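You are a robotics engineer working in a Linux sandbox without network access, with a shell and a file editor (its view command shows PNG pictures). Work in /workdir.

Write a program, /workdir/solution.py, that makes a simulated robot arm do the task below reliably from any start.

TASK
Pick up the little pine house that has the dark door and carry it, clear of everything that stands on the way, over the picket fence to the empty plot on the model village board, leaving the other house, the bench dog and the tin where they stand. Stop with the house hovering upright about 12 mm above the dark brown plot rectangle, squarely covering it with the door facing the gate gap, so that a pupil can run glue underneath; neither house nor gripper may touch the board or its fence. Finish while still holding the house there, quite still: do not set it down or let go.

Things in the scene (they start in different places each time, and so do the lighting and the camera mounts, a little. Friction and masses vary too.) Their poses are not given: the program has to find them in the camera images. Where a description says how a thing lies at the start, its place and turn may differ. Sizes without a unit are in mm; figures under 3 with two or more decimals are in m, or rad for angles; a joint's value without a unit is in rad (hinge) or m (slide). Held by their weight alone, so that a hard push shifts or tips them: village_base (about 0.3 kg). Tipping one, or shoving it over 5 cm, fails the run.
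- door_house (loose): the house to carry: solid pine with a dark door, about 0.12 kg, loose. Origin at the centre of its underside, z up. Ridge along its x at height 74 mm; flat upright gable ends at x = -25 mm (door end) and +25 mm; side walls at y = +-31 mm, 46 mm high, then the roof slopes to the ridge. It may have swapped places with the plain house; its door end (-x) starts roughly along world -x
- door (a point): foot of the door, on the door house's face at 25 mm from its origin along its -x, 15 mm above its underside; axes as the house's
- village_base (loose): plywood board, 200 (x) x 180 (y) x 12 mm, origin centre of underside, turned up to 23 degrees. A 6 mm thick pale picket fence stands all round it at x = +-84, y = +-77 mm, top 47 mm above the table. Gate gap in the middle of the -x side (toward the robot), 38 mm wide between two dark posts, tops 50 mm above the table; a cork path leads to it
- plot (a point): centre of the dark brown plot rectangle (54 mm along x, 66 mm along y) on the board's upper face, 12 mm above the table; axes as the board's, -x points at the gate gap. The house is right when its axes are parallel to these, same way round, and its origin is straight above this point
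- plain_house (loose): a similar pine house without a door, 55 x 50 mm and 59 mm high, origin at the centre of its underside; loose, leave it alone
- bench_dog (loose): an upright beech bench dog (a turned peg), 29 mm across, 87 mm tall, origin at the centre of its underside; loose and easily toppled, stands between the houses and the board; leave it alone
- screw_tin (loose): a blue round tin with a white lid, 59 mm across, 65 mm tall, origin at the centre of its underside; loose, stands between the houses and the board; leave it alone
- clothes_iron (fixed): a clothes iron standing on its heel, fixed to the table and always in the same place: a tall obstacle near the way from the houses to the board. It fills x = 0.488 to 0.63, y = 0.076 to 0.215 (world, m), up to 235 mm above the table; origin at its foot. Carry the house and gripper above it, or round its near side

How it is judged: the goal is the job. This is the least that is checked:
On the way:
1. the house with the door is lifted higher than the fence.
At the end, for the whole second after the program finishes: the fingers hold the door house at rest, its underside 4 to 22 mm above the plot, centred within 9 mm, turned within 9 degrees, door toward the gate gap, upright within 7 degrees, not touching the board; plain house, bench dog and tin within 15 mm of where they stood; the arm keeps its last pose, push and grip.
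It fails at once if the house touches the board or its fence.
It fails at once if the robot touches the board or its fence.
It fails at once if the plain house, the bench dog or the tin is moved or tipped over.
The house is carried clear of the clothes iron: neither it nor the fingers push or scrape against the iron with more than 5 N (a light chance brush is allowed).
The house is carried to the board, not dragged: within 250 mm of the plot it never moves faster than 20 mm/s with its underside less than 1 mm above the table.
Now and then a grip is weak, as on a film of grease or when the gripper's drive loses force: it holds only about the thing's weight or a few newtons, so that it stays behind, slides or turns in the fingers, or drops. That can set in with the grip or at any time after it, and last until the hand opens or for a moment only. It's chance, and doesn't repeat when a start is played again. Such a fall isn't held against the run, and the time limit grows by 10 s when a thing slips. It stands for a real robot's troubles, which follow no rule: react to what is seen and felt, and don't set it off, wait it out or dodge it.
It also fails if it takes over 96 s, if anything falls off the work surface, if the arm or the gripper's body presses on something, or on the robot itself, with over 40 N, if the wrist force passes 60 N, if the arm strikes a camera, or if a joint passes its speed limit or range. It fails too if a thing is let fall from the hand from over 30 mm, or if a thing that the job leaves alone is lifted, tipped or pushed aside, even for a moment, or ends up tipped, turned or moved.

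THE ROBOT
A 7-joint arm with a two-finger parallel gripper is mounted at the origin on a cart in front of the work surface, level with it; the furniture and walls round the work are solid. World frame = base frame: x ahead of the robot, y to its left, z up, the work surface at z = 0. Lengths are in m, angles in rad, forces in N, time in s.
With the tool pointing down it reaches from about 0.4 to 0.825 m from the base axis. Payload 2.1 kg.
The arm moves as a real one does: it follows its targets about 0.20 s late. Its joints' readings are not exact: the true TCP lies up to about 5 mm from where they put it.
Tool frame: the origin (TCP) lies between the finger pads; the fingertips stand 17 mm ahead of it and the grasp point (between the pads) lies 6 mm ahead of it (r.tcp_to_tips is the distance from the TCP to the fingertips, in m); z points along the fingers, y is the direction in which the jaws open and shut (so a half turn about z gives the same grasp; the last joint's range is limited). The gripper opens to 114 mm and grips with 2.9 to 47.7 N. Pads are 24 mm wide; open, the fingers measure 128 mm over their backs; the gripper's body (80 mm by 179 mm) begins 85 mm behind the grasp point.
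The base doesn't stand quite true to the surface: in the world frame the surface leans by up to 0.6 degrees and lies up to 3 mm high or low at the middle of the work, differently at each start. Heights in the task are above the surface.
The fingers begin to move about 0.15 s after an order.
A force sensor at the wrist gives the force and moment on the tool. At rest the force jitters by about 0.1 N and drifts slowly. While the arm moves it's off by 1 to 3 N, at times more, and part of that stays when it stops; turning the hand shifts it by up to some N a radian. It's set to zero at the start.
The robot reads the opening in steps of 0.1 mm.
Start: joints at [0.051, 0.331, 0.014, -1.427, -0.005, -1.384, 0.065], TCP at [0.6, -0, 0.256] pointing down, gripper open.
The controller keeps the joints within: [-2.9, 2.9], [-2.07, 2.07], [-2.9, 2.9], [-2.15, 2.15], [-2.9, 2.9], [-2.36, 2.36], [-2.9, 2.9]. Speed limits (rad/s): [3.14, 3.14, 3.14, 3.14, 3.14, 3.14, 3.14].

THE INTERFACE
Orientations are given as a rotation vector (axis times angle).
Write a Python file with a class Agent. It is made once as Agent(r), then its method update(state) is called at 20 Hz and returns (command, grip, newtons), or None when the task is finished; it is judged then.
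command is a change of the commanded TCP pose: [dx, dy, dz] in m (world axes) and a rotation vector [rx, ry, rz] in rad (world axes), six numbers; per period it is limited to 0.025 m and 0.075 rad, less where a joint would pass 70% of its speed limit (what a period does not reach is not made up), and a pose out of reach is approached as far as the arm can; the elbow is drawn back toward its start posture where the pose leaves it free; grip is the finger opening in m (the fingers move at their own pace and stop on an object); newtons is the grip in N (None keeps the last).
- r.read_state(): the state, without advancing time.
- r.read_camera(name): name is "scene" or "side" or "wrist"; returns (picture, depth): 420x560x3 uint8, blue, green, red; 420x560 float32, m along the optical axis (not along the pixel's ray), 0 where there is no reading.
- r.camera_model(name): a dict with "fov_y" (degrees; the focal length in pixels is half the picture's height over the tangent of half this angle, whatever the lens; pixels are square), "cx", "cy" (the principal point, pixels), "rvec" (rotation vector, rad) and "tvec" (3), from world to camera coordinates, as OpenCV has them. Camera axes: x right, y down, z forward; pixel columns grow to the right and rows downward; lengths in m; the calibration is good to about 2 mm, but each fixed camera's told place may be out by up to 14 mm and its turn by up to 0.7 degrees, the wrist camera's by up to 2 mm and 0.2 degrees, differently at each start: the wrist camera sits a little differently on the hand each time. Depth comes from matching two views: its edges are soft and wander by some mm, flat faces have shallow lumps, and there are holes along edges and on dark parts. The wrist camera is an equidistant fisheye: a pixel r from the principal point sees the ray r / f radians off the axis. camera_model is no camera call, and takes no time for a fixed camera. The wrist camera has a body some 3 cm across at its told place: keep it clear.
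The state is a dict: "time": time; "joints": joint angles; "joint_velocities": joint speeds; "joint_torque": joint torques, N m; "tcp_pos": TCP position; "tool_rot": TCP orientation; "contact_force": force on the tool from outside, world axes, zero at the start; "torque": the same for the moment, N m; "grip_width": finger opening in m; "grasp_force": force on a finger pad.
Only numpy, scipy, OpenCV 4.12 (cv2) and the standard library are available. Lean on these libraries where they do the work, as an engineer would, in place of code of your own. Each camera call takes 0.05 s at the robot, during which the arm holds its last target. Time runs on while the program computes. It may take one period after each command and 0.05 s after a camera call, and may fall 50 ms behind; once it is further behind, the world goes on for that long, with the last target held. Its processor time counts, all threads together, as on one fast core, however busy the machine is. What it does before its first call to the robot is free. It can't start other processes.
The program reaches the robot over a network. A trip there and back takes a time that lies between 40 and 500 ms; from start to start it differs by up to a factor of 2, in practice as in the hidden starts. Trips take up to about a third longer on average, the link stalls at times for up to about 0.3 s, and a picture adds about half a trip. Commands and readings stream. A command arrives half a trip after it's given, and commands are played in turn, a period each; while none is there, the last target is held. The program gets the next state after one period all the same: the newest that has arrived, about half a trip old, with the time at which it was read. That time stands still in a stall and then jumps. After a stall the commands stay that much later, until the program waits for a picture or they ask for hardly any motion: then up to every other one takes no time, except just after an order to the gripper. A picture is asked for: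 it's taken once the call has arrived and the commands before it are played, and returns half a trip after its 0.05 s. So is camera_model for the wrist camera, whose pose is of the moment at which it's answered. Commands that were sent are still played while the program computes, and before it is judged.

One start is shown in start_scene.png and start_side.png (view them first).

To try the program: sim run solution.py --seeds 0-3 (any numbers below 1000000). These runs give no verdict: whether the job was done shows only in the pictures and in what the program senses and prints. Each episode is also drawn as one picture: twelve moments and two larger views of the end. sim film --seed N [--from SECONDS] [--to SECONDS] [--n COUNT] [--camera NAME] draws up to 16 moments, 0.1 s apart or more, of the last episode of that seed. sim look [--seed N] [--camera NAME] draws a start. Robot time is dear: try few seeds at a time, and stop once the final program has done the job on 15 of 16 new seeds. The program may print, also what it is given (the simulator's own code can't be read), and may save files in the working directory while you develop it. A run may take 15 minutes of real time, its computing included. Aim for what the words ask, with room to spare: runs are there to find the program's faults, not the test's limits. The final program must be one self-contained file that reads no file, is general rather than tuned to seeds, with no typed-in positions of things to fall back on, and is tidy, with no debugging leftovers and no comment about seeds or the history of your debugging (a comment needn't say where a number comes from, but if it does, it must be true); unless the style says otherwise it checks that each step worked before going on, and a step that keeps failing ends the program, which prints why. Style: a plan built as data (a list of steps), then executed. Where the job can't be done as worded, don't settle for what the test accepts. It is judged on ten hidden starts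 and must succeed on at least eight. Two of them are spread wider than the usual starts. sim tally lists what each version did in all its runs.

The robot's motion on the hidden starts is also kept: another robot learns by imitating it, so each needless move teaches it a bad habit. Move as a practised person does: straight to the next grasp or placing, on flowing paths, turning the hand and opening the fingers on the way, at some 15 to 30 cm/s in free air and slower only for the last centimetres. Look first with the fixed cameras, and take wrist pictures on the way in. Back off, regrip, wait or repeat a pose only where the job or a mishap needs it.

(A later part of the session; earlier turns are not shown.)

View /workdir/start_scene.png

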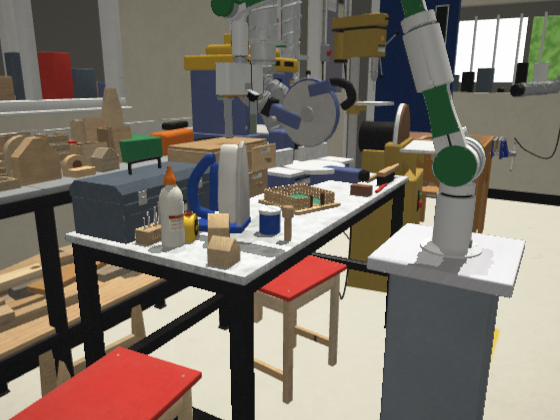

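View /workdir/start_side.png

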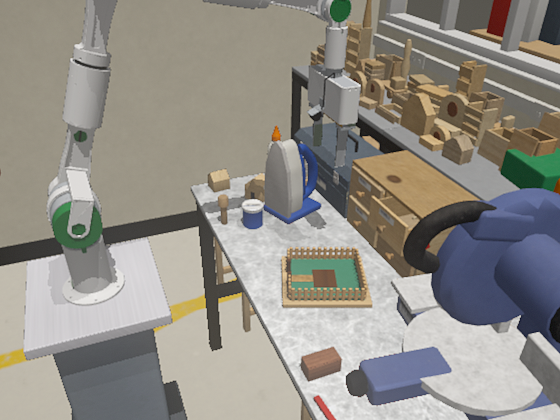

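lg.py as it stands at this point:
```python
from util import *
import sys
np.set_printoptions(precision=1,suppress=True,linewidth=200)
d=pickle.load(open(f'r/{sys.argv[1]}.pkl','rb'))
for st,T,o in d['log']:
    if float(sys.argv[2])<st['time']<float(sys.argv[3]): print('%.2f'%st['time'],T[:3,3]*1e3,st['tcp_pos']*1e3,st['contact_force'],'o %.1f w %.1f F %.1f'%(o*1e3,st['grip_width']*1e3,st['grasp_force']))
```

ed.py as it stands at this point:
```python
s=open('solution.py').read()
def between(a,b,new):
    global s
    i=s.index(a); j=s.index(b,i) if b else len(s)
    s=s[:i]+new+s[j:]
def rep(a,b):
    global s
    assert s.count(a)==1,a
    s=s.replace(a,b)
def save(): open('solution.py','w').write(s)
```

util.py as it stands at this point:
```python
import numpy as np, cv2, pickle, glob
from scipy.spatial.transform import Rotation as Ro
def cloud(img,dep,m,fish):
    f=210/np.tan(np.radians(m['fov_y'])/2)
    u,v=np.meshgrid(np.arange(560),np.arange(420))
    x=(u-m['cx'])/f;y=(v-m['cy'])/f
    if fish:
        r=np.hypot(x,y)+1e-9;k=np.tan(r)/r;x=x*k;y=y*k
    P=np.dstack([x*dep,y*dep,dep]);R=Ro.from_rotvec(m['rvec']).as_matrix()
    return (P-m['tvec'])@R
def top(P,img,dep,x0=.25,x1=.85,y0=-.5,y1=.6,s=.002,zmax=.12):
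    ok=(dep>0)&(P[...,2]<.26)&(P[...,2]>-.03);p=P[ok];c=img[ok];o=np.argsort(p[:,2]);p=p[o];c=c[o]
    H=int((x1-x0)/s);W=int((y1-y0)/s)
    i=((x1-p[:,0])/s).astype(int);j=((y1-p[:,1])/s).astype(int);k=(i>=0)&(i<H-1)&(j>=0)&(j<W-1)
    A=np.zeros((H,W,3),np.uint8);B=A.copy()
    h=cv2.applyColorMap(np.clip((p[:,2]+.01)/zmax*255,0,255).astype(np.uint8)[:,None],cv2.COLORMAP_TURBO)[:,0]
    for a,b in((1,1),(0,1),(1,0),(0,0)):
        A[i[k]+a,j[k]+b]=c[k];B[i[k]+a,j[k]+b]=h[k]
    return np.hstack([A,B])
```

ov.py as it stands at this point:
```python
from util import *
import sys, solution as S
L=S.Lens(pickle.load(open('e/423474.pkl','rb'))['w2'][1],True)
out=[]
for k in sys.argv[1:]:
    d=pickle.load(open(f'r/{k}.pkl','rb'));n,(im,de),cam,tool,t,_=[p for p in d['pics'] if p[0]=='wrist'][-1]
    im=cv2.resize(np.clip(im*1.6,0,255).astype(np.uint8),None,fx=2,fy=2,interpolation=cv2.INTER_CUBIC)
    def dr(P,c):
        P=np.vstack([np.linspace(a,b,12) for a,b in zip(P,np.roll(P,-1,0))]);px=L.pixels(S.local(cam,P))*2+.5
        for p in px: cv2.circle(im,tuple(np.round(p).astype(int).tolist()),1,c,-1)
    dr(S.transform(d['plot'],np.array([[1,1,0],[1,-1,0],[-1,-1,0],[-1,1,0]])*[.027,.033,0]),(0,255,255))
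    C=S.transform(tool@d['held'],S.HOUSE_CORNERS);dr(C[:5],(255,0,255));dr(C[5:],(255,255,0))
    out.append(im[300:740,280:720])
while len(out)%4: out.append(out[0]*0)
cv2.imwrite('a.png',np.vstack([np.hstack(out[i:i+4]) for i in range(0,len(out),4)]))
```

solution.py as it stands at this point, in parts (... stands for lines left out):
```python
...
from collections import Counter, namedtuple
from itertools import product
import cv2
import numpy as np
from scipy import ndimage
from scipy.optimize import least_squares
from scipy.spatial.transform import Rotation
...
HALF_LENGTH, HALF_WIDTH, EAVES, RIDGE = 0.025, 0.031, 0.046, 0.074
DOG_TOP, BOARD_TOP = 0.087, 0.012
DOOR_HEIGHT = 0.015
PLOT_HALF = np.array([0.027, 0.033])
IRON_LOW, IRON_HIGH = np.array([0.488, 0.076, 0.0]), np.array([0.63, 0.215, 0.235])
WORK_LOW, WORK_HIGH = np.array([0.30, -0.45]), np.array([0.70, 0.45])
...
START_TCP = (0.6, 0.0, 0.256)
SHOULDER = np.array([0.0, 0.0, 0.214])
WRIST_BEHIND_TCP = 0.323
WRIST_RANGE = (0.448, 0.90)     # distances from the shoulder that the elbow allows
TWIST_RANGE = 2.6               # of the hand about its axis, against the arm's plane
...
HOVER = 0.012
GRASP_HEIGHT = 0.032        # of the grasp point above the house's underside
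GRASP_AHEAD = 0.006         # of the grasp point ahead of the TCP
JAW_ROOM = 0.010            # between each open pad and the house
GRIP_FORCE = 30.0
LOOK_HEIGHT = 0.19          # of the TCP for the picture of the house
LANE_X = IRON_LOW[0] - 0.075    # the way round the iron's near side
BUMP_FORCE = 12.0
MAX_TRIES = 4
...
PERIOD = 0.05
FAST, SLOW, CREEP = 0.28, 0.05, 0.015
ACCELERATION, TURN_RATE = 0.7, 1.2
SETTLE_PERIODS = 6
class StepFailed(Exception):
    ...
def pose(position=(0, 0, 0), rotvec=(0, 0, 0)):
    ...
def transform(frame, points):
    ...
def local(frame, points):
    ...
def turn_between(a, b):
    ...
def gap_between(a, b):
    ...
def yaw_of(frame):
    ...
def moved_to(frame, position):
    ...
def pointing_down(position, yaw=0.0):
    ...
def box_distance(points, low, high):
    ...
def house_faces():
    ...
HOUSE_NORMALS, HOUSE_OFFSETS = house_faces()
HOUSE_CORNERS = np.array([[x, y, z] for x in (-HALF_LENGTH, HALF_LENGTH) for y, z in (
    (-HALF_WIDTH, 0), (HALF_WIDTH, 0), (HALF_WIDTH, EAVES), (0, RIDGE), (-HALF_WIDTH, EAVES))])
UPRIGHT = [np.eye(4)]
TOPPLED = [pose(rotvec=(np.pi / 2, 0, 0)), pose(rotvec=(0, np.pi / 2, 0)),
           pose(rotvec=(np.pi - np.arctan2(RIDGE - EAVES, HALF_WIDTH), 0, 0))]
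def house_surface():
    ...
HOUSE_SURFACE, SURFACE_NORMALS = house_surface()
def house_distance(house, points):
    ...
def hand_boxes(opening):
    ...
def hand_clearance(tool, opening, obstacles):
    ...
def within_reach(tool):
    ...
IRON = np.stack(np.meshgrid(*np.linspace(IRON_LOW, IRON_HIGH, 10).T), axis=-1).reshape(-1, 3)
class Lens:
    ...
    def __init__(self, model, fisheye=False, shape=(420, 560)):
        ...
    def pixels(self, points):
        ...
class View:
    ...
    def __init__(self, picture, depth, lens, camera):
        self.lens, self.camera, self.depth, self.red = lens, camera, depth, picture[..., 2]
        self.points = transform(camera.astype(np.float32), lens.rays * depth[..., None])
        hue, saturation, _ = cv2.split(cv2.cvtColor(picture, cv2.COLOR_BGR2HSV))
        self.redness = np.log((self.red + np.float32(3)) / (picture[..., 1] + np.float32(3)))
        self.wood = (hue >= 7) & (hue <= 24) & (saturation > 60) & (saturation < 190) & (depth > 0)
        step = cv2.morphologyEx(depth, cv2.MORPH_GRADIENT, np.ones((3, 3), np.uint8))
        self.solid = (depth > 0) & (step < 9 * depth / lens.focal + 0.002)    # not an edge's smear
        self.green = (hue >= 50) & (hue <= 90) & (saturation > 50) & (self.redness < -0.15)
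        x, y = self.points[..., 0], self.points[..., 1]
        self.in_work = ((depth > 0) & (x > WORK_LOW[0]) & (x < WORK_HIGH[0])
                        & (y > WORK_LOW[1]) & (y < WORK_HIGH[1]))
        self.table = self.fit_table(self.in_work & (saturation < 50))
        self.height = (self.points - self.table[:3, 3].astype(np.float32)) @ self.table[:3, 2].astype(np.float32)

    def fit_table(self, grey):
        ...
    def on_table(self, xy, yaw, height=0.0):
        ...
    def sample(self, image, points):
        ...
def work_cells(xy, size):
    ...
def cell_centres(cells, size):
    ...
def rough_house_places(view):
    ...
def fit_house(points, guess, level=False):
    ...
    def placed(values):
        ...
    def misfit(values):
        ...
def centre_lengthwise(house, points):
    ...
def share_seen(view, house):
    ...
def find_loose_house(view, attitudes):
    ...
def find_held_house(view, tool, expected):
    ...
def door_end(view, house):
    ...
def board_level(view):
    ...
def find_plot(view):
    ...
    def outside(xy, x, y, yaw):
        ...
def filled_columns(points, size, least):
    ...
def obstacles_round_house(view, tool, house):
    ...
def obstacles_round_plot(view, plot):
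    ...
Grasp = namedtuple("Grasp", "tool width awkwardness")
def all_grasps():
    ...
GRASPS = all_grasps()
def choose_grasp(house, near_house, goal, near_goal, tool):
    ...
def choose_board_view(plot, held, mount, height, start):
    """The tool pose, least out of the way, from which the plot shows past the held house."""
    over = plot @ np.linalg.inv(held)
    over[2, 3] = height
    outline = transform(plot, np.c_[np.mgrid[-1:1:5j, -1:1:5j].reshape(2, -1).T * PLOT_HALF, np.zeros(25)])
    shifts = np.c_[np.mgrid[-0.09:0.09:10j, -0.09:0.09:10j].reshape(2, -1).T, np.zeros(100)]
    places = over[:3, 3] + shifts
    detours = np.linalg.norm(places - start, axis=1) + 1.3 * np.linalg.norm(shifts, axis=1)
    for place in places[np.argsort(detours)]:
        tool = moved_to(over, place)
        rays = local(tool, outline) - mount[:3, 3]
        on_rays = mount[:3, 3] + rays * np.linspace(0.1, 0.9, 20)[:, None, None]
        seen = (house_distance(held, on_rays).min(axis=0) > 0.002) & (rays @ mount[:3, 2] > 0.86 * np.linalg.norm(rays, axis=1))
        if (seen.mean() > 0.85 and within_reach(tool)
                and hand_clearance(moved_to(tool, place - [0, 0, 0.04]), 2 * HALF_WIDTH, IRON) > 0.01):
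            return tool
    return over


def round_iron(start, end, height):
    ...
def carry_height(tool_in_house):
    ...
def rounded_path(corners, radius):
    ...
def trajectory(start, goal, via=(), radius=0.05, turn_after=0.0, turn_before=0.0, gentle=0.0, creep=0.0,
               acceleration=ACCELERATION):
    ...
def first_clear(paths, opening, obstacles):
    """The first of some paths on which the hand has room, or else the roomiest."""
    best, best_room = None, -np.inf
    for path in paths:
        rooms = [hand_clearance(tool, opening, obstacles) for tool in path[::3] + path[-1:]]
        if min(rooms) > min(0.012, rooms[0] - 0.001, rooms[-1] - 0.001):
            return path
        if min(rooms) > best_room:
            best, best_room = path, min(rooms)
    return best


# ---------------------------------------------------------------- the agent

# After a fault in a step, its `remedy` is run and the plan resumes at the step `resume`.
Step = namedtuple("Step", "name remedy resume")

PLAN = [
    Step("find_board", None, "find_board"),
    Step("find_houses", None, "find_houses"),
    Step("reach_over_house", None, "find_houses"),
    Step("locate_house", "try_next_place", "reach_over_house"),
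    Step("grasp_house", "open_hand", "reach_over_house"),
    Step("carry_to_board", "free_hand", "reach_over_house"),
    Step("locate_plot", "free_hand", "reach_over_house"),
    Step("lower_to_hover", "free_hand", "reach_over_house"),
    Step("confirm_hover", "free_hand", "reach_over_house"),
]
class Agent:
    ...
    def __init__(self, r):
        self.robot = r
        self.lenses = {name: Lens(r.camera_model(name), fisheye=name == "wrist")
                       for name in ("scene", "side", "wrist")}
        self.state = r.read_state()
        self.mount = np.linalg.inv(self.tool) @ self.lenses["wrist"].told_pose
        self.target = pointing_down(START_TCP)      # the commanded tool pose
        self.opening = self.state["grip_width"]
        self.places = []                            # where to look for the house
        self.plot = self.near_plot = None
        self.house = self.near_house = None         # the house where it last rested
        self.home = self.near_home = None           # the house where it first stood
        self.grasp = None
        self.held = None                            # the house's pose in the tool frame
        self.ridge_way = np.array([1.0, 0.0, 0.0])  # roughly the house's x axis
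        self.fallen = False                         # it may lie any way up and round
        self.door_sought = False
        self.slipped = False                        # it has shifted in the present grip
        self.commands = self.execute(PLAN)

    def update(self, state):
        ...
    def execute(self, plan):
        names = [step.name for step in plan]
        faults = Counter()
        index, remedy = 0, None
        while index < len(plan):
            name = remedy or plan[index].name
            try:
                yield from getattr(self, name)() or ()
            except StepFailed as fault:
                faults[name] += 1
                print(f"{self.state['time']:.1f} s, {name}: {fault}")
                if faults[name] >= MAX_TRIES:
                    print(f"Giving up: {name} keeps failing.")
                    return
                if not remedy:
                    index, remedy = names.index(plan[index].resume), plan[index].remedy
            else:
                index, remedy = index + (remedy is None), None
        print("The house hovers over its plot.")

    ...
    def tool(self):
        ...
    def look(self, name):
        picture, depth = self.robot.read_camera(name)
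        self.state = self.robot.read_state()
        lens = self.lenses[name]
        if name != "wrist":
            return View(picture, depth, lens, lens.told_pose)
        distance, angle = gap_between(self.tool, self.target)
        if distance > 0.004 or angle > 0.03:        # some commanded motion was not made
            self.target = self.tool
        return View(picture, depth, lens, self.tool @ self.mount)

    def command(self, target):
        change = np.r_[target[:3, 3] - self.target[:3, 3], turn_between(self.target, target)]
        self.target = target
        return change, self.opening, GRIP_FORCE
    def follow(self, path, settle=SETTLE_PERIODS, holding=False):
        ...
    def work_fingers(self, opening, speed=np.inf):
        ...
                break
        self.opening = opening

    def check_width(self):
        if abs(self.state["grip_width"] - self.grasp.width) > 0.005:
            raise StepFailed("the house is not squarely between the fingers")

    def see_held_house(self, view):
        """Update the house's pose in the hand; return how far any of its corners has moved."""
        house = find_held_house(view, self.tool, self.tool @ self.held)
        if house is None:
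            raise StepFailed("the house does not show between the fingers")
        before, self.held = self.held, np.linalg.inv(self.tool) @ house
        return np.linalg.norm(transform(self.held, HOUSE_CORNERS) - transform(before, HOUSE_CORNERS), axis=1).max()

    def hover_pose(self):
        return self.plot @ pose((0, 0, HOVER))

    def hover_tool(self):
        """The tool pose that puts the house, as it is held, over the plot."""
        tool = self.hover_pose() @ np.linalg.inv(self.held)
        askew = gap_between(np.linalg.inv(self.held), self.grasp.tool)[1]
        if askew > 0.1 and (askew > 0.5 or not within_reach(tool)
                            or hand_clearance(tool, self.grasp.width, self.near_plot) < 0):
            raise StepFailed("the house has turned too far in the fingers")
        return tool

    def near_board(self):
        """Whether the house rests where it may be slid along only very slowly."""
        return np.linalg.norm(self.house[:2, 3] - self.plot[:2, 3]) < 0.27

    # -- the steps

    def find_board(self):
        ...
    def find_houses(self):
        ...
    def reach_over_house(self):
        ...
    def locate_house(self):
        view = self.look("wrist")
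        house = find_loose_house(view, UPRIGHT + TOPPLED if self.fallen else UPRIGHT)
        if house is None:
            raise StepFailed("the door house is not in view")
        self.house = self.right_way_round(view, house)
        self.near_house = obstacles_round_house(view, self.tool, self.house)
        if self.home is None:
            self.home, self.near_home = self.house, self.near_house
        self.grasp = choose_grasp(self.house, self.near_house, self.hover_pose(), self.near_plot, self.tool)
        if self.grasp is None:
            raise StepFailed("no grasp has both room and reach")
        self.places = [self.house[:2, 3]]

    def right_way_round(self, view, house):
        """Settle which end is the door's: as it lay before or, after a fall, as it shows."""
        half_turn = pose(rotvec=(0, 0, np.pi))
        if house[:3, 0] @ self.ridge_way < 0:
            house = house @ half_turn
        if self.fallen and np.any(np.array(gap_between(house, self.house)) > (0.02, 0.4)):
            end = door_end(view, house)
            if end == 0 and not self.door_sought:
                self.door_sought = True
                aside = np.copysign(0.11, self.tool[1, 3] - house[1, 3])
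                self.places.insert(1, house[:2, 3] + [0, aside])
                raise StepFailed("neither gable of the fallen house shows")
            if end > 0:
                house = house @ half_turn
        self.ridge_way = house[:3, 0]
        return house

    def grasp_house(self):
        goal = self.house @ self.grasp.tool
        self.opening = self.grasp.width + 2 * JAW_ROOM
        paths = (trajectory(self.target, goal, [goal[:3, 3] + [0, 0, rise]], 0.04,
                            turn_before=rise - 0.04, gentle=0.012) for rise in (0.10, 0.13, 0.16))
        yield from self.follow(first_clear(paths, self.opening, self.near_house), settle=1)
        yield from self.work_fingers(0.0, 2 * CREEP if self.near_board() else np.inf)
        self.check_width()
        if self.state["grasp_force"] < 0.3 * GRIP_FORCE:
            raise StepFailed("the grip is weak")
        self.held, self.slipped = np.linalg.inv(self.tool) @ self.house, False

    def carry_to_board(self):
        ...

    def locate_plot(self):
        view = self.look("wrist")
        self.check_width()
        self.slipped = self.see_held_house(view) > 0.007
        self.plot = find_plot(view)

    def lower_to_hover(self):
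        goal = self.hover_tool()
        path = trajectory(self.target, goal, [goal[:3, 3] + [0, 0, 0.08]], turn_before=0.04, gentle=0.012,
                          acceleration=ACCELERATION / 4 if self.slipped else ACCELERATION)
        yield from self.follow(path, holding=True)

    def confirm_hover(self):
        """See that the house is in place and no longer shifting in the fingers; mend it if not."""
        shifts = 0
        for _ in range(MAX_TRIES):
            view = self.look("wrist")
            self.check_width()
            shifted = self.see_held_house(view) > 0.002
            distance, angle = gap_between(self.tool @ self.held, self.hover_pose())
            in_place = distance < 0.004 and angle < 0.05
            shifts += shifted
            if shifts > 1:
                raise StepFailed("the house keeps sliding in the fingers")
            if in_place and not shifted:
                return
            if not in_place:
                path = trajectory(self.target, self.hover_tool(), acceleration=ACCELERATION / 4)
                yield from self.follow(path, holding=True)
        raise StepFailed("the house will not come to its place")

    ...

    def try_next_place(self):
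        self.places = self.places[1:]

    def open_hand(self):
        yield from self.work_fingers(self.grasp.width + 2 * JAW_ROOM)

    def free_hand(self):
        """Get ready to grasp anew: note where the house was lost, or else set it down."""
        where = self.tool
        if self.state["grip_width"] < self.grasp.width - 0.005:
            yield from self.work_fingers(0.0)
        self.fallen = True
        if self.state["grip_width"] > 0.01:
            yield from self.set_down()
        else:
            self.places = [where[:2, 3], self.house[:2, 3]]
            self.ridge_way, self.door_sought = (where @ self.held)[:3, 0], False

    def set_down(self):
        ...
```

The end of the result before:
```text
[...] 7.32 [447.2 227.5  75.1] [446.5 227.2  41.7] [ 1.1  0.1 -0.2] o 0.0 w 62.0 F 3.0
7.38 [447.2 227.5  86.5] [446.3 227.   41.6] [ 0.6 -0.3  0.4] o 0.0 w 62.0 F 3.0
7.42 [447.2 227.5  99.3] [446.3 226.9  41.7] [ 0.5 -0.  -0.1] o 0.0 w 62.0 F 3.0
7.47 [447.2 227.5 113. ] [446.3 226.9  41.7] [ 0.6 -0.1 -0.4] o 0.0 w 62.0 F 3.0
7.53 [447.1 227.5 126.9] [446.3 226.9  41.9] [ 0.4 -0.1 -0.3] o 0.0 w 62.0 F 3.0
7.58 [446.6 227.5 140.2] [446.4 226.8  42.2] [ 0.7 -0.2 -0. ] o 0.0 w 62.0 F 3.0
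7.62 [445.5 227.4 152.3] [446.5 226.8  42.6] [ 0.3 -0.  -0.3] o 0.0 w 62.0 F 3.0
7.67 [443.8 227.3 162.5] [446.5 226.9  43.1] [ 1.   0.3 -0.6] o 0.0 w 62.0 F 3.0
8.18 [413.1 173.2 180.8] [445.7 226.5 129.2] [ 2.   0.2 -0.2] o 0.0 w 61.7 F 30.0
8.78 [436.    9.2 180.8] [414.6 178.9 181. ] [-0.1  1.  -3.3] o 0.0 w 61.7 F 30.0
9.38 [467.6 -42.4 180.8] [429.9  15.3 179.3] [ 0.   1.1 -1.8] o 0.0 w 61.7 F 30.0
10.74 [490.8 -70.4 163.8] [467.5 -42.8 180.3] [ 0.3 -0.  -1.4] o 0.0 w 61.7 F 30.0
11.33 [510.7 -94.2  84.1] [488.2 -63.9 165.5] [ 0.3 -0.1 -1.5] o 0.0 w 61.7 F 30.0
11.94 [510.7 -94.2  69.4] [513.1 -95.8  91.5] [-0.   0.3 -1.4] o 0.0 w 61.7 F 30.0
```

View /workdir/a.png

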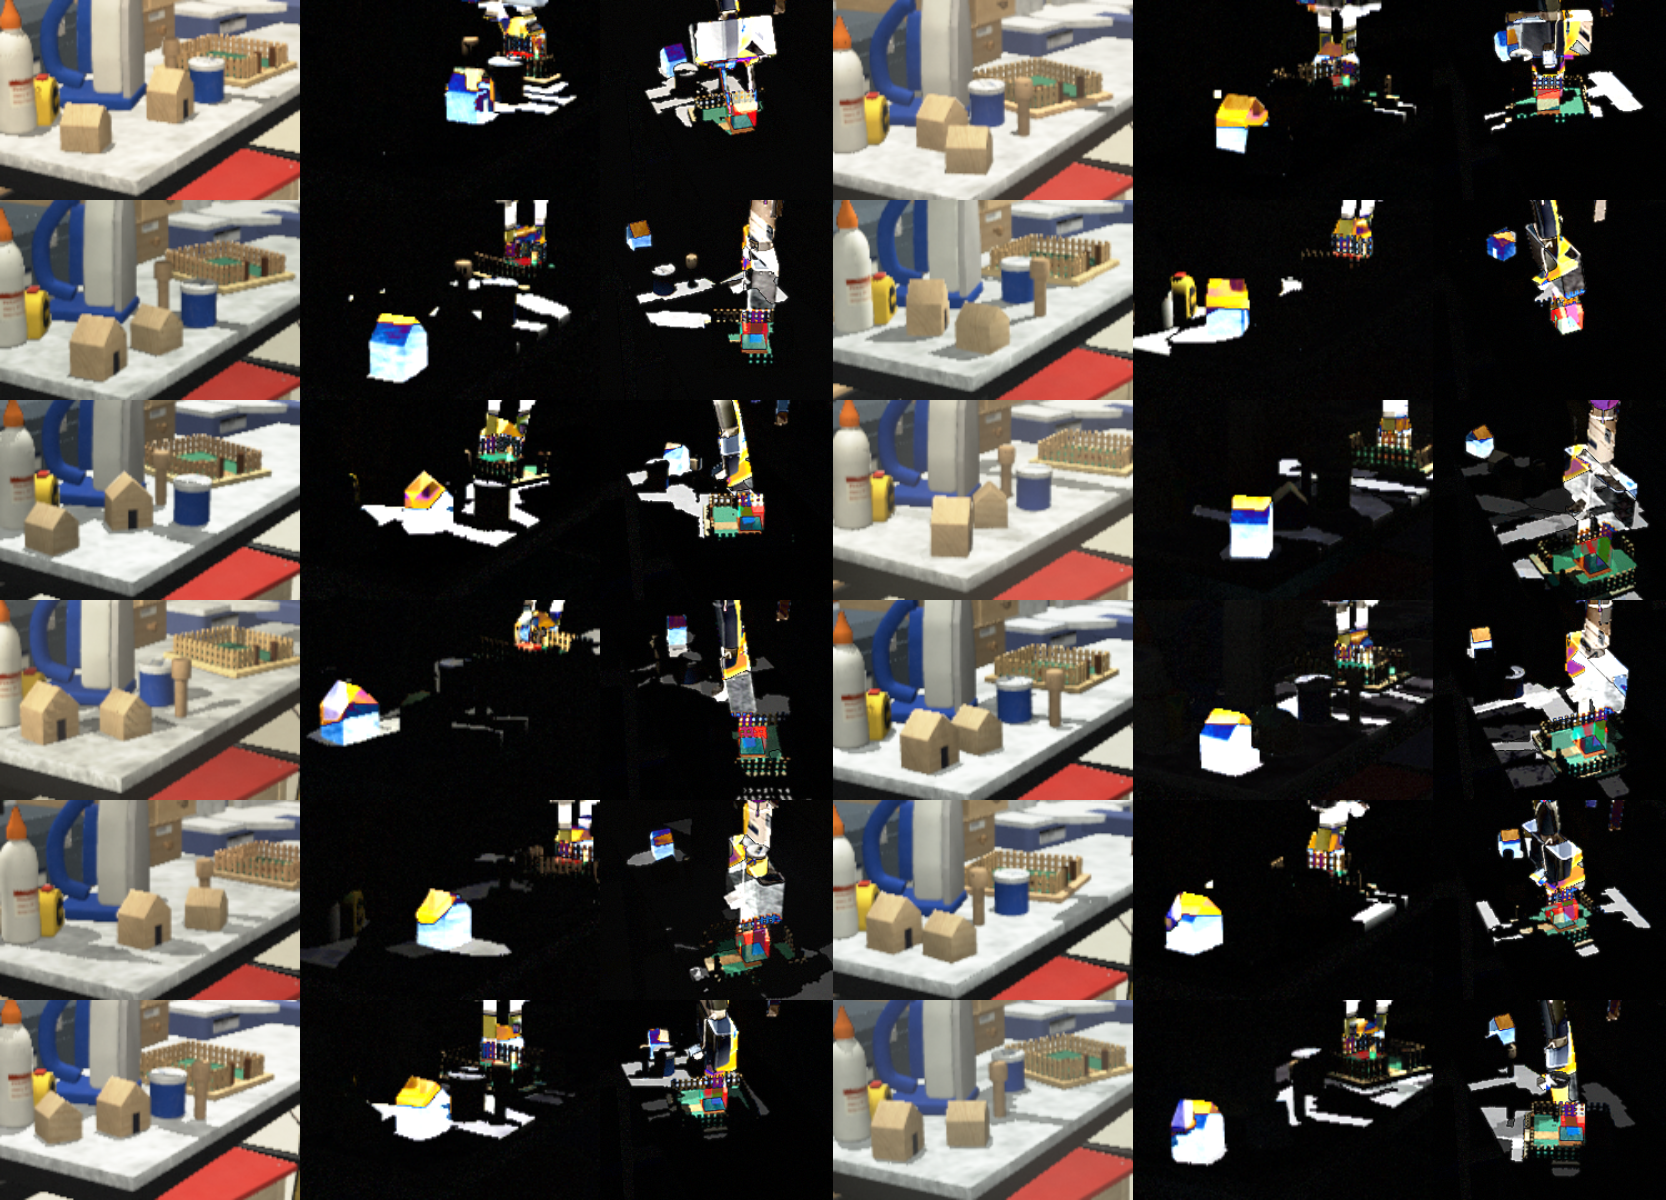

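```bash
cd /workdir; mk(){ (cat solution.py dbg_tail.py; echo "AT,DUR,GAP=$1"; cat inj_tail.py) > inj.py; }
mk 26,1,0.0006; sim run inj.py --seeds 18
(cat solution.py dbg_tail.py; cat <<'E'

_Dbg=Agent
class Agent(_Dbg):
    done=False
    def near_board(s): return True
    def confirm_hover(s):
        if not s.done:
            s.done=True; raise StepFailed('INJECTED')
        yield from super().confirm_hover()
E
) > inj2.py; sim run inj2.py --seeds 27;  python3 lg.py 423839 5.8 9
```

```text
seed 18: ran (15.91 s, 0.11 s of it while the program computed)
  peaks (forces smoothed over 0.04 s; joint_speed as a share of its limit): {'wrist_N': 5.25, 'joint_speed': 0.39}
  printed:
    key 410292
      t 4.08 pic: lag [-0.6 -0.9 -1.2] table z 8.4
      house ([471.0, 239.1, 9.3], [0.0, -0.8, -2.5]) grasp 0.05 [ 0. -0. -1.] room 13.4
      INJECT 8.475 [0.413      0.13199655 0.17115201]
      t 9.95 pic: lag [-0.2  3.5 -1. ] table z 8.2
      in hand change 10.2 ([0.6, -1.1, -9.5], [-1.1, -0.0, -0.3]) F 30.0 w 49.9 house/plot ([-71.0, 52.7, 99.4], [-1.0, -0.1, 0.2]) level -1.4
      t 13.43 pic: lag [ 0.   0.1 -0.5] table z 8.6
      in hand change 0.3 ([0.2, -0.1, -0.1], [-0.1, -0.1, 0.1]) F 30.0 w 49.9 house/plot ([0.1, 0.1, 11.4], [-0.1, -0.1, 0.1]) level -0.6
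    The house hovers over its plot.
      after grip: min F 0.0, width range 0.3
seed 18 drawn, picture: /workdir/pics/film_42_18.png
1 run
seed 27: ran (36.97 s, 0.33 s of it while the program computed)
  peaks (forces smoothed over 0.04 s; joint_speed as a share of its limit): {'wrist_N': 2.17, 'joint_speed': 0.24}
  printed:
    key 423839
      t 4.28 pic: lag [-0.7 -0.9 -1.3] table z 6.8
      house ([437.9, 253.5, 7.9], [0.3, -0.8, -9.9]) grasp 0.062 [ 0. -0. -1.] room 19.8
      t 10.30 pic: lag [-0.1  0.4 -0.5] table z 5.3
      in hand change 1.9 ([0.0, -1.8, 0.0], [-0.3, -0.1, 0.3]) F 30.0 w 61.8 house/plot ([-30.6, 5.3, 119.5], [-0.3, -0.1, 0.4]) level 3.9
    11.9 s, confirm_hover: INJECTED
      t 15.57 pic: lag [ 0.  -0.1 -0.4] table z 7.4
      t 20.41 pic: lag [ 0.1  0.6 -0.4] table z 7.1
      house ([437.3, 251.3, 8.0], [0.3, -0.8, -10.6]) grasp 0.062 [ 0. -0. -1.] room 18.2
    24.2 s, carry_to_board: the house is not squarely between the fingers
      t 26.09 pic: lag [ 0.1 -0.  -0.3] table z 6.7
      house ([434.9, 246.9, 7.6], [0.3, -0.7, -10.5]) grasp 0.062 [ 0. -0. -1.] room 14.4
      t 32.12 pic: lag [-0.1  0.4 -0.6] table z 5.3
      in hand change 0.8 ([0.3, -0.4, 0.2], [0.2, -0.1, 0.3]) F 30.0 w 61.8 house/plot ([-29.5, 5.8, 115.4], [0.3, -0.1, 0.4]) level -0.1
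      t 34.28 pic: lag [ 0.2  0.1 -0.4] table z 5.1
      in hand change 0.3 ([-0.2, -0.1, 0.0], [-0.2, 0.0, 0.0]) F 30.0 w 61.8 house/plot ([-0.0, 0.1, 11.6], [-0.2, -0.0, 0.0]) level -0.6
    The house hovers over its plot.
      after grip: min F 0.0, width range 81.6
seed 27 drawn, picture: /workdir/pics/film_43_27.png
1 run
5.83 [437.4 253.4  45.9] [438.5 253.   54.1] [-0.2 -1.   0.2] o 74.5 w 82.0 F 0.0
5.88 [437.4 253.4  45.9] [438.3 253.   51.5] [ 0.  -0.3  0.3] o 73.0 w 82.0 F 0.0
5.93 [437.4 253.4  45.9] [438.1 253.1  49.5] [0.2 0.1 0.2] o 71.5 w 82.0 F 0.0
5.98 [437.4 253.4  45.9] [437.9 253.2  48.2] [-0.2  0.3  0.1] o 70.0 w 82.0 F 0.0
6.03 [437.4 253.4  45.9] [437.8 253.3  47.2] [-0.4 -0.1 -0.1] o 68.5 w 82.0 F 0.0
6.09 [437.4 253.4  45.9] [437.7 253.4  46.6] [-0.5  0.2 -0. ] o 67.0 w 82.0 F 0.0
6.13 [437.4 253.4  45.9] [437.7 253.4  46.3] [-0.2 -0.2  0.1] o 65.5 w 81.5 F 0.0
6.18 [437.4 253.4  45.9] [437.6 253.5  46. ] [-0.1 -0.3  0. ] o 64.0 w 80.2 F 0.0
6.23 [437.4 253.4  45.9] [437.5 253.5  45.8] [-0.1  0.1  0.2] o 62.5 w 78.9 F 0.0
6.28 [437.4 253.4  45.9] [437.4 253.4  45.6] [-0.3  0.   0.2] o 61.0 w 77.4 F 0.0
6.33 [437.4 253.4  45.9] [437.3 253.3  45.5] [ 0.1 -0.1  0.4] o 59.5 w 75.9 F 0.0
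6.38 [437.4 253.4  45.9] [437.2 253.3  45.4] [-0.3  0.   0.1] o 58.0 w 74.4 F 0.0
6.43 [437.4 253.4  45.9] [437.  253.2  45.3] [-0.2  0.2  0. ] o 56.5 w 73.0 F 0.0
6.48 [437.4 253.4  45.9] [436.9 253.1  45.1] [-0.2  0.1  0.1] o 55.0 w 71.4 F 0.0
6.53 [437.4 253.4  45.9] [436.8 253.   45. ] [-0.4  0.4 -0.1] o 53.5 w 69.9 F 0.0
6.58 [437.4 253.4  45.9] [436.7 252.9  44.9] [-0.4  0.1 -0. ] o 52.0 w 68.5 F 0.0
6.63 [437.4 253.4  45.9] [436.6 252.8  44.8] [-0.5 -0.1  0.1] o 50.5 w 66.9 F 0.3
6.67 [437.4 253.4  45.9] [436.6 253.   44.8] [ 0.   0.7 -0.1] o 49.0 w 65.7 F 0.1
6.73 [437.4 253.4  45.9] [436.3 253.   44.7] [-0.4  0.3 -0. ] o 47.5 w 63.9 F 0.1
6.78 [437.4 253.4  45.9] [436.1 253.2  44.7] [-0.1  0.3 -0. ] o 46.0 w 62.5 F 0.1
6.83 [437.4 253.4  45.9] [436.  253.3  44.6] [-0.3 -0.2 -0.2] o 44.5 w 61.8 F 30.0
6.89 [437.4 253.4  45.9] [436.  253.3  44.6] [-0.3  0.3 -0.3] o 43.0 w 61.8 F 30.0
6.93 [437.4 253.4  45.9] [436.  253.3  44.7] [-0.6  0.2 -0.6] o 41.5 w 61.8 F 30.0
6.98 [437.4 253.4  46. ] [436.1 253.3  44.7] [-0.3  0.3 -1.1] o 0.0 w 61.8 F 30.0
7.03 [437.4 253.4  46.2] [436.2 253.3  44.7] [-0.7  0.3 -1.5] o 0.0 w 61.8 F 30.0
7.08 [437.4 253.4  46.6] [436.4 253.2  44.7] [-0.3  0.2 -1.7] o 0.0 w 61.8 F 30.0
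7.13 [437.4 253.4  47. ] [436.7 253.2  44.8] [-0.3  0.  -1.1] o 0.0 w 61.8 F 30.0
7.18 [437.4 253.4  47.6] [436.9 253.3  44.9] [-0.1  0.4 -1.3] o 0.0 w 61.8 F 30.0
7.23 [437.4 253.4  48.3] [437.1 253.3  45. ] [-0.3  0.  -1.6] o 0.0 w 61.8 F 30.0
7.28 [437.4 253.4  49.7] [437.2 253.3  45.1] [-0.3  0.3 -1.5] o 0.0 w 61.8 F 30.0
7.34 [437.4 253.4  52.2] [437.3 253.3  45.2] [-0.2  0.5 -1.3] o 0.0 w 61.8 F 30.0
7.38 [437.4 253.4  56.3] [437.3 253.3  45.2] [-0.3  0.3 -1.3] o 0.0 w 61.8 F 30.0
7.43 [437.4 253.4  62.2] [437.4 253.3  45.3] [-0.4  0.3 -1.4] o 0.0 w 61.8 F 30.0
7.48 [437.4 253.4  69.9] [437.4 253.3  45.4] [-0.4  0.3 -1.5] o 0.0 w 61.8 F 30.0
7.53 [437.4 253.4  79.3] [437.4 253.3  45.6] [-0.4  0.3 -1.4] o 0.0 w 61.8 F 30.0
7.58 [437.4 253.4  90.5] [437.4 253.3  45.7] [-0.1  0.2 -1.4] o 0.0 w 61.8 F 30.0
7.63 [437.4 253.4 103.2] [437.3 253.3  45.9] [ 0.3  0.3 -1.9] o 0.0 w 61.8 F 30.0
7.68 [437.4 253.3 116.7] [437.2 253.2  46.1] [ 0.   0.4 -1.3] o 0.0 w 61.8 F 30.0
7.73 [437.  253.  130.1] [437.1 253.1  46.4] [-0.3  0.3 -1.8] o 0.0 w 61.8 F 30.0
7.78 [436.2 252.1 142.2] [436.9 253.   47. ] [-0.5 -0.3 -1.8] o 0.0 w 61.8 F 30.0
7.83 [435.  250.6 152.5] [436.6 252.8  48.6] [-0.2  0.2 -2. ] o 0.0 w 61.8 F 30.0
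7.88 [433.2 248.5 160.9] [436.6 252.8  51.7] [ 0.2 -0.3 -1.8] o 0.0 w 61.8 F 30.0
7.93 [430.8 245.7 167. ] [436.7 252.9  56.3] [ 0.2  0.3 -1.8] o 0.0 w 61.8 F 30.0
7.98 [427.6 241.9 170.5] [436.9 252.9  62.4] [ 0.9  0.4 -2.4] o 0.0 w 61.8 F 30.0
8.03 [423.6 237.1 171.2] [437.1 253.   70. ] [ 0.5  1.3 -1.2] o 0.0 w 61.8 F 30.0
8.08 [420.3 230.3 171.2] [437.3 253.1  79.1] [-0.5  1.1 -2.8] o 0.0 w 61.8 F 30.0
8.13 [417.6 221.4 171.2] [437.4 253.2  89.5] [ 2.1  0.2 -2.3] o 0.0 w 61.8 F 30.0
8.18 [415.6 210.6 171.2] [437.5 253.4 100.9] [ 1.7  0.8 -1.4] o 0.0 w 61.8 F 30.0
8.23 [414.2 198.1 171.2] [437.5 253.3 112.8] [ 0.5  1.2 -1.3] o 0.0 w 61.8 F 30.0
8.28 [413.4 184.5 171.2] [437.2 252.9 124.5] [ 2.   0.9 -2.1] o 0.0 w 61.8 F 30.0
8.33 [413.  170.5 171.2] [436.4 252.1 135.5] [ 0.9 -0.4 -1.5] o 0.0 w 61.8 F 30.0
8.38 [413.  156.5 171.2] [435.  250.9 145.2] [ 0.6  0.6 -1.5] o 0.0 w 61.8 F 30.0
8.43 [413.  142.5 171.2] [433.  249.1 153.3] [0.1 0.5 0.1] o 0.0 w 61.8 F 30.0
8.48 [413.  128.5 171.2] [430.5 246.1 159.6] [ 0.4  0.1 -1.8] o 0.0 w 61.8 F 30.0
8.53 [413.  114.5 171.2] [428.5 242.5 164.9] [-0.  -0.2 -1. ] o 0.0 w 61.8 F 30.0
8.58 [413.  100.5 171.2] [426.5 238.3 168.1] [ 0.1  0.8 -1.7] o 0.0 w 61.8 F 30.0
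8.63 [413.4  86.5 171.2] [423.  231.2 169.6] [ 1.8 -0.2 -1.4] o 0.0 w 61.8 F 30.0
8.68 [414.3  72.6 171.2] [420.4 222.1 170.3] [ 1.1 -0.3 -0.9] o 0.0 w 61.8 F 30.0
8.73 [415.7  58.6 171.2] [418.4 211.5 170.8] [-0.8 -0.2 -1.6] o 0.0 w 61.8 F 30.0
8.78 [417.7  44.8 171.2] [417.  199.8 171.2] [ 1.3  0.9 -1.3] o 0.0 w 61.8 F 30.0
8.83 [420.4  31.  171.2] [416.1 187.2 171.5] [ 2.   0.6 -2. ] o 0.0 w 61.8 F 30.0
8.88 [423.8  17.7 171.2] [415.4 174.1 171.7] [ 0.8  1.7 -2.4] o 0.0 w 61.8 F 30.0
8.93 [427.8   5.4 171.2] [415.1 160.6 171.8] [-0.4  0.4 -2.4] o 0.0 w 61.8 F 30.0
8.98 [431.7  -5.4 171.2] [414.9 146.9 171.8] [-2.1  0.9 -2.5] o 0.0 w 61.8 F 30.0
```

```bash
cd /workdir; python3 lg.py 423839 22.3 25.2; sim film --seed 27 --from 16.5 --to 26 --n 16 --camera wrist
```

```text
22.33 [436.7 251.2  45.9] [436.9 251.2  46.2] [-0.   0.   0.3] o 64.0 w 80.2 F 0.0
22.38 [436.7 251.2  45.9] [436.9 251.2  46. ] [0.1 0.1 0.4] o 62.5 w 78.9 F 0.0
22.43 [436.7 251.2  45.9] [436.9 251.2  45.8] [-0.2  0.  -0. ] o 61.0 w 77.4 F 0.0
22.48 [436.7 251.2  45.9] [436.8 251.2  45.8] [-0.3  0.2  0.2] o 59.5 w 75.9 F 0.0
22.53 [436.7 251.2  45.9] [436.8 251.2  45.7] [-0.3  0.1  0.3] o 58.0 w 74.4 F 0.0
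22.58 [436.7 251.2  45.9] [436.8 251.2  45.6] [-0.3 -0.  -0. ] o 56.5 w 73.0 F 0.0
22.63 [436.7 251.2  45.9] [436.8 251.2  45.6] [-0.2  0.2  0. ] o 55.0 w 71.4 F 0.0
22.68 [436.7 251.2  45.9] [436.8 251.2  45.6] [-0.2  0.   0.1] o 53.5 w 69.9 F 0.0
22.73 [436.7 251.2  45.9] [436.8 251.2  45.5] [-0.4  0.5 -0.1] o 52.0 w 68.7 F 0.0
22.78 [436.7 251.2  45.9] [436.8 251.4  45.5] [-0.1  0.5  0.4] o 50.5 w 66.9 F 0.2
22.83 [436.7 251.2  45.9] [436.7 251.5  45.5] [-0.3  0.3  0.3] o 49.0 w 65.4 F 0.2
22.88 [436.7 251.2  45.9] [436.6 251.7  45.5] [0.1 0.2 0. ] o 47.5 w 63.9 F 0.2
22.93 [436.7 251.2  45.9] [436.6 251.8  45.5] [0.  0.5 0. ] o 46.0 w 62.5 F 0.1
22.98 [436.7 251.2  45.9] [436.5 251.7  45.5] [-0.4  0.4 -0. ] o 44.5 w 61.8 F 30.0
23.03 [436.7 251.2  45.9] [436.6 251.6  45.5] [-0.3  0.4 -0.1] o 43.0 w 61.8 F 30.0
23.08 [436.7 251.2  45.9] [436.6 251.5  45.5] [-0.2  0.5  0.1] o 41.5 w 61.8 F 30.0
23.13 [436.7 251.2  46.1] [436.6 251.4  45.5] [0.  0.5 0.6] o 0.0 w 61.8 F 30.0
23.18 [436.7 251.2  46.3] [436.7 251.3  45.5] [-0.   0.5  0.5] o 0.0 w 62.0 F 12.7
23.23 [436.7 251.2  46.7] [436.7 251.3  45.4] [0.2 0.6 0.4] o 0.0 w 62.0 F 5.2
23.28 [436.7 251.2  47.1] [436.7 251.3  45.4] [0.2 0.5 0.5] o 0.0 w 62.0 F 4.6
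23.33 [436.7 251.2  47.6] [436.7 251.2  45.4] [-0.1  0.5  0.5] o 0.0 w 62.0 F 4.6
23.38 [436.7 251.2  48.4] [436.7 251.2  45.4] [0.  0.9 0.4] o 0.0 w 62.0 F 4.6
23.43 [436.7 251.2  49.8] [436.7 251.1  45.4] [0.  0.7 0.5] o 0.0 w 62.0 F 4.6
23.48 [436.7 251.2  52.3] [436.7 251.1  45.4] [0.  0.8 0.5] o 0.0 w 62.0 F 4.6
23.53 [436.7 251.2  56.4] [436.7 251.1  45.4] [0.1 0.7 0.5] o 0.0 w 62.0 F 4.6
23.58 [436.7 251.2  62.3] [436.6 251.   45.4] [-0.   0.7  0.5] o 0.0 w 62.0 F 4.6
23.63 [436.7 251.2  69.9] [436.6 250.9  45.4] [0.2 0.6 0. ] o 0.0 w 62.0 F 4.6
23.68 [436.7 251.2  79.3] [436.5 250.7  45.4] [-0.   0.7 -0. ] o 0.0 w 62.0 F 4.6
23.73 [436.7 251.2  90.4] [436.3 250.6  45.4] [ 0.3  0.4 -0.3] o 0.0 w 62.0 F 4.6
23.78 [436.7 251.2 103.1] [436.1 250.5  45.4] [-0.1  0.7 -0.2] o 0.0 w 62.0 F 4.6
23.82 [436.7 251.1 116.7] [435.9 250.3  45.4] [ 0.2  1.  -0.3] o 0.0 w 62.0 F 4.6
23.88 [436.4 250.8 130. ] [435.4 250.   45.4] [ 0.4  0.4 -0.5] o 0.0 w 62.0 F 4.6
23.93 [435.6 249.9 142.2] [434.6 249.6  45.9] [ 0.1 -0.1 -0.7] o 0.0 w 62.0 F 4.6
23.98 [434.4 248.6 152.5] [434.5 249.5  47.8] [-0.5 -0.2 -0.4] o 0.0 w 62.0 F 4.6
24.03 [432.6 246.6 160.9] [434.5 249.5  51. ] [-0.  -0.3 -1.5] o 0.0 w 62.0 F 4.6
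24.08 [430.2 244.  167. ] [434.7 249.4  55.8] [-1.  -0.9 -1. ] o 0.0 w 62.0 F 4.6
24.13 [427.  240.4 170.5] [435.  249.3  62. ] [-0.6 -0.4 -0. ] o 0.0 w 61.8 F 4.6
24.18 [423.1 235.7 171. ] [435.5 249.4  69.7] [-0.8  2.2 -0. ] o 0.0 w 59.2 F 0.4
24.23 [419.8 229.  171. ] [436.6 249.7  78.9] [1.6 0.5 1.5] o 0.0 w 45.8 F 0.0
24.28 [419.8 229.  171. ] [437.3 249.8  89.4] [0.4 1.6 0.6] o 0.0 w 32.2 F 0.0
24.33 [419.8 229.  171. ] [437.3 249.9 100.8] [-0.5  0.7  1. ] o 0.0 w 18.7 F 0.0
24.38 [419.8 229.  171. ] [437.2 249.9 112.7] [-0.   1.   1.5] o 0.0 w 7.1 F 0.0
24.43 [419.8 229.  171. ] [436.9 249.5 124.4] [0.9 2.  0.4] o 0.0 w 2.5 F 0.0
24.48 [419.8 229.  171. ] [436.2 248.8 135.4] [0.4 0.3 1.5] o 0.0 w 0.8 F 0.0
24.53 [419.8 229.  171.3] [434.8 247.5 145.1] [0.  1.5 0.9] o 82.0 w 0.4 F 0.0
24.58 [419.8 229.  172.5] [432.9 245.8 153.2] [ 0.3 -0.1  1.5] o 82.0 w 0.4 F 0.0
24.63 [419.8 229.  175.1] [430.1 243.4 159.4] [-0.4 -0.6  0.6] o 82.0 w 0.4 F 0.0
24.68 [419.8 229.  178.7] [427.7 240.8 164.7] [0.4 0.1 1.1] o 82.0 w 0.4 F 0.0
24.73 [419.9 229.2 182.6] [425.9 237.4 167.9] [-0.1 -0.7  0.2] o 82.0 w 0.4 F 0.0
24.78 [420.  230.2 185.8] [423.7 234.4 169.4] [0.6 0.5 0.6] o 82.0 w 0.4 F 0.0
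24.83 [420.4 232.3 188.2] [421.7 231.8 170. ] [-1.  -0.2 -0.3] o 82.0 w 0.4 F 0.0
24.88 [420.8 235.4 189.6] [421.2 230.5 170.4] [-0.6  0.3  0.3] o 82.0 w 0.4 F 0.0
24.93 [421.4 238.9 190. ] [420.7 229.8 170.5] [-0.2  0.2 -0.1] o 82.0 w 0.4 F 0.0
24.98 [421.9 242.7 190. ] [420.3 229.6 170.6] [-0.4  0.5 -0. ] o 82.0 w 0.4 F 0.0
25.03 [422.4 246.  190. ] [419.9 229.4 170.9] [0.1 0.7 0. ] o 82.0 w 1.5 F 0.0
25.08 [422.8 248.4 190. ] [419.8 229.2 171.5] [-0.5  0.7  0.3] o 82.0 w 5.9 F 0.0
25.13 [423.  249.4 190. ] [419.8 229.1 172.4] [0.2 0.4 0.1] o 82.0 w 11.9 F 0.0
25.18 [423.  249.7 190. ] [419.4 228.8 174. ] [ 0.3 -0.2  0.2] o 82.0 w 18.4 F 0.0
picture: /workdir/pics/part_1_27.png
```

```bash
cd /workdir; cat > edit4.py <<'E'
from ed import *
rep('''    Step("grasp_house", "open_hand", "reach_over_house"),
    Step("carry_to_board", "free_hand", "reach_over_house"),
    Step("locate_plot", "free_hand", "reach_over_house"),
''','''    Step("descend_to_house", None, "reach_over_house"),
    Step("close_fingers", "open_hand", "reach_over_house"),
    Step("lift_off", "put_back", "close_fingers"),
    Step("carry_to_board", "free_hand", "reach_over_house"),
    Step("check_hold", "free_hand", "reach_over_house"),
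    Step("locate_plot", "widen_view", "check_hold"),
''')
rep('''        picture, depth = self.robot.read_camera(name)
        self.state = self.robot.read_state()
        lens = self.lenses[name]
        if name != "wrist":
            return View(picture, depth, lens, lens.told_pose)
        distance, angle = gap_between(self.tool, self.target)
        if distance > 0.004 or angle > 0.03:        # some commanded motion was not made
            self.target = self.tool
''','''        lens = self.lenses[name]
        if name != "wrist":
            return View(*self.robot.read_camera(name), lens, lens.told_pose)
        for _ in range(2):                          # a second picture if the arm was still moving
            picture, depth = self.robot.read_camera(name)
            self.state = self.robot.read_state()
            distance, angle = gap_between(self.tool, self.target)
            if distance < 0.0035 and angle < 0.03:
                break
        else:                                       # some commanded motion was never made
            self.target = self.tool
''')
rep('''    def see_held_house(self, view):
        """Update the house's pose in the hand; return how far any of its corners has moved."""
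''','''    def grip_is_weak(self):
        return self.state["grasp_force"] < 0.3 * GRIP_FORCE

    def see_held_house(self, view):
        """Update the house's pose in the hand; return how far any of its corners has moved."""
        self.check_width()
''')
rep("< 0.27","< 0.28")
between("    def grasp_house","    def lower_to_hover",'''    def descend_to_house(self):
        goal = self.house @ self.grasp.tool
        self.opening = self.grasp.width + 2 * JAW_ROOM
        paths = (trajectory(self.target, goal, [goal[:3, 3] + [0, 0, rise]], 0.04,
                            turn_before=rise - 0.04, gentle=0.012) for rise in (0.10, 0.13, 0.16))
        yield from self.follow(first_clear(paths, self.opening, self.near_house), settle=1)

    def close_fingers(self):
        yield from self.work_fingers(0.0, 2 * CREEP if self.near_board() else np.inf)
        self.check_width()
        self.held = np.linalg.inv(self.tool) @ self.house

    def lift_off(self):
        """Play the start of the carry, while the house can still be put straight back."""
        self.route, low = self.plan_carry(), self.target[2, 3] + 0.015
        while self.route[0][2, 3] < low:
            if self.grip_is_weak():
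                raise StepFailed("the grip is weak")
            yield self.command(self.route.pop(0))

    def carry_to_board(self):
        yield from self.follow(self.route, holding=True)

    def check_hold(self):
        self.board_view = self.look("wrist")
        self.doubtful_grip = self.see_held_house(self.board_view) > 0.007 or self.grip_is_weak()

    def locate_plot(self):
        self.plot = find_plot(self.board_view)

''')
rep('''    def near_board(self):''','''    def plan_carry(self):
        """The path up, round the iron and on to where the plot can be seen."""
        height = carry_height(np.linalg.inv(self.held))
        top = np.r_[self.target[:2, 3], height]
        corners = [top] + round_iron(top, self.plot[:3, 3], height)
        goal = choose_board_view(self.plot, self.held, self.mount, height, corners[-1])
        corners = [top] + round_iron(top, goal[:3, 3], height)
        paths = (trajectory(self.target, goal, corners, radius, turn_after=height - self.target[2, 3],
                            creep=0.003 if self.near_board() else 0.0) for radius in (0.06, 0.035, 0.015))
        return first_clear(paths, self.grasp.width, self.near_house)

    def near_board(self):''')
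# the door logic belongs with the helpers, not among the steps
import ed
i=ed.s.index("    def right_way_round");j=ed.s.index("    def descend_to_house");blk=ed.s[i:j];ed.s=ed.s[:i]+ed.s[j:]
rep("    def hover_pose(self):",blk+"    def hover_pose(self):")
rep("if self.slipped else","if self.doubtful_grip else")
rep('''        self.slipped = False                        # it has shifted in the present grip
''','''        self.doubtful_grip = False                  # the grip is weak, or the house has shifted in it
        self.route = self.board_view = None
''')
rep('''            view = self.look("wrist")
            self.check_width()
            shifted = self.see_held_house(view) > 0.002
''','''            shifted = self.see_held_house(self.look("wrist")) > 0.002
''')
rep('''            if in_place and not shifted:
                return
''','''            if in_place and not shifted:
                offset = 1000 * local(self.plot, (self.tool @ self.held)[:3, 3])
                print(f"The house hovers {offset[2]:.1f} mm above the plot, {np.hypot(*offset[:2]):.1f} mm "
                      f"off centre and {np.degrees(angle):.1f} degrees off square.")
                return
''')
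rep('''        print("The house hovers over its plot.")
''','')
rep('''    def free_hand(self):''','''    def put_back(self):
        yield from self.follow(trajectory(self.target, self.house @ self.grasp.tool), settle=2)
        yield from self.open_hand()

    def widen_view(self):
        yield from self.follow(trajectory(self.target, pose((0, 0, 0.04)) @ self.target), holding=True)

    def free_hand(self):''')
rep('''        seen = (house_distance(held, on_rays).min(axis=0) > 0.002) & (rays @ mount[:3, 2] > 0.86 * np.linalg.norm(rays, axis=1))
''','''        in_picture = rays @ mount[:3, 2] > 0.86 * np.linalg.norm(rays, axis=1)
        seen = in_picture & (house_distance(held, on_rays).min(axis=0) > 0.002)
''')
ed.s=ed.s.replace("outline = transform(plot, np.c_","spots = transform(plot, np.c_").replace("local(tool, outline)","local(tool, spots)")
rep('''        self.height = (self.points - self.table[:3, 3].astype(np.float32)) @ self.table[:3, 2].astype(np.float32)
''','''        self.height = local(self.table.astype(np.float32), self.points)[..., 2]
''')
save()
E
python3 edit4.py; awk 'length>115' solution.py
cat > marg.py <<'E'
from util import *
import solution as S
L=S.Lens(pickle.load(open('e/423474.pkl','rb'))['w2'][1],True)
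rec=[];fh=S.fit_house
def f(*a,**k): o=fh(*a,**k);rec.append(o[1]);return o
S.fit_house=f
for fn in sorted(glob.glob('r/*')):
    d=pickle.load(open(fn,'rb'));P=d['pics']
    V=S.View(*P[1][1],S.Lens(d['models']['scene']),P[1][2]);pl=S.rough_house_places(V)
    W=S.View(*P[2][1],L,P[2][2]);rec.clear();h=S.find_loose_house(W,S.UPRIGHT);sh=list(np.round(rec,2).tolist())
    sat=cv2.cvtColor(P[2][1][0],cv2.COLOR_BGR2HSV);on=(abs(S.house_distance(h,W.points))<.002)&(W.height>.03);tb=W.in_work&(abs(W.height)<.002)
    rec.clear();Z=S.View(*P[-1][1],L,P[-1][2]);S.find_held_house(Z,P[-1][3],P[-1][3]@d['held']) if d['held'] is not None else 0
    print(fn,'rough err',[int(1000*np.linalg.norm(p-h[:2,3])) for p in pl[:2]],sh,'%.2f'%S.share_seen(W,h),'held',np.round(rec,2),'wood S',np.percentile(sat[on][:,1],[3,97]),'H',np.percentile(sat[on][:,0],[3,97]),'table S',np.percentile(sat[tb][:,1],[50,95]),'scene',np.percentile(cv2.cvtColor(P[1][1][0],cv2.COLOR_BGR2HSV)[...,1][(S.house_distance(h,V.points)<.01)&(V.height>.03)],50))
E
python3 marg.py
```

```text
        yield from self.follow(trajectory(self.target, goal, gentle=0.02, acceleration=ACCELERATION / 2), holding=True)
r/387693.pkl rough err [25, 166] [1.0] 0.96 held [1.] wood S [ 69. 108.] H [16. 18.] table S [ 9. 13.] scene 81.0
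r/389339.pkl rough err [19, 130] [1.0] 0.98 held [1.] wood S [ 92. 109.] H [17. 18.] table S [6. 9.] scene 89.0
r/392037.pkl rough err [15, 112] [1.0] 0.98 held [1.] wood S [ 86. 111.] H [16. 18.] table S [ 7. 10.] scene 90.0
r/392688.pkl rough err [9, 119] [1.0] 0.98 held [1.] wood S [ 96. 114.] H [17. 18.] table S [5. 7.] scene 89.0
r/394141.pkl rough err [23, 113] [1.0] 0.96 held [1.] wood S [102. 129.] H [16. 17.] table S [28. 30.] scene 92.0
r/397686.pkl rough err [17, 111] [1.0] 0.96 held [] wood S [ 88. 110.] H [16. 18.] table S [ 8. 11.] scene 93.0
r/402197.pkl rough err [15, 105] [1.0] 0.98 held [1.] wood S [105. 123.] H [16. 18.] table S [ 7. 10.] scene 87.0
r/405706.pkl rough err [23, 136] [1.0] 0.98 held [1.] wood S [110. 122.] H [16. 18.] table S [14. 16.] scene 94.0
r/410087.pkl rough err [21, 114] [1.0] 1.00 held [1.] wood S [ 96. 124.] H [16. 18.] table S [12. 15.] scene 82.0
r/410292.pkl rough err [4, 108] [1.0] 1.00 held [0.99] wood S [109. 125.] H [16. 18.] table S [19. 21.] scene 90.0
r/410347.pkl rough err [15, 99] [1.0] 1.00 held [1.] wood S [100.9 119. ] H [15. 17.] table S [ 9. 11.] scene 95.0
r/411543.pkl rough err [11, 103] [1.0] 0.98 held [1.] wood S [108. 128.] H [16. 18.] table S [21. 24.] scene 90.0
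r/412510.pkl rough err [21, 88] [1.0] 1.00 held [1.] wood S [ 77. 114.] H [16. 18.] table S [3. 6.] scene 87.0
r/413599.pkl rough err [13, 76] [1.0] 0.96 held [1.] wood S [ 96. 112.] H [17. 18.] table S [ 9. 13.] scene 89.0
r/414106.pkl rough err [11, 109] [1.0] 1.00 held [1.] wood S [ 86. 116.] H [16. 18.] table S [ 7. 11.] scene 95.0
r/415122.pkl rough err [10, 137] [1.0] 0.96 held [1.] wood S [105. 117.] H [16. 18.] table S [7. 9.] scene 90.0
r/420861.pkl rough err [18, 97] [1.0] 0.98 held [1.] wood S [ 88. 110.] H [17. 18.] table S [7. 9.] scene 81.0
r/423474.pkl rough err [5, 125] [1.0] 1.00 held [1.] wood S [116. 134.] H [15. 17.] table S [29. 33.] scene 98.0
r/423839.pkl rough err [16, 109] [1.0] 0.98 held [1.] wood S [ 96. 116.] H [16. 17.] table S [3. 6.] scene 91.0
r/429500.pkl rough err [19, 79] [1.0] 0.98 held [1.] wood S [ 95. 117.] H [16. 18.] table S [2. 6.] scene 87.0
r/434038.pkl rough err [20, 90] [1.0] 0.96 held [1.] wood S [ 89. 112.] H [15. 17.] table S [14. 24.] scene 83.0
r/439578.pkl rough err [15, 127] [1.0] 0.98 held [1.] wood S [105. 119.] H [17. 18.] table S [6. 9.] scene 81.0
r/439825.pkl rough err [21, 182] [1.0] 0.95 held [1.] wood S [119. 131.] H [16. 17.] table S [29. 31.] scene 92.0
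```

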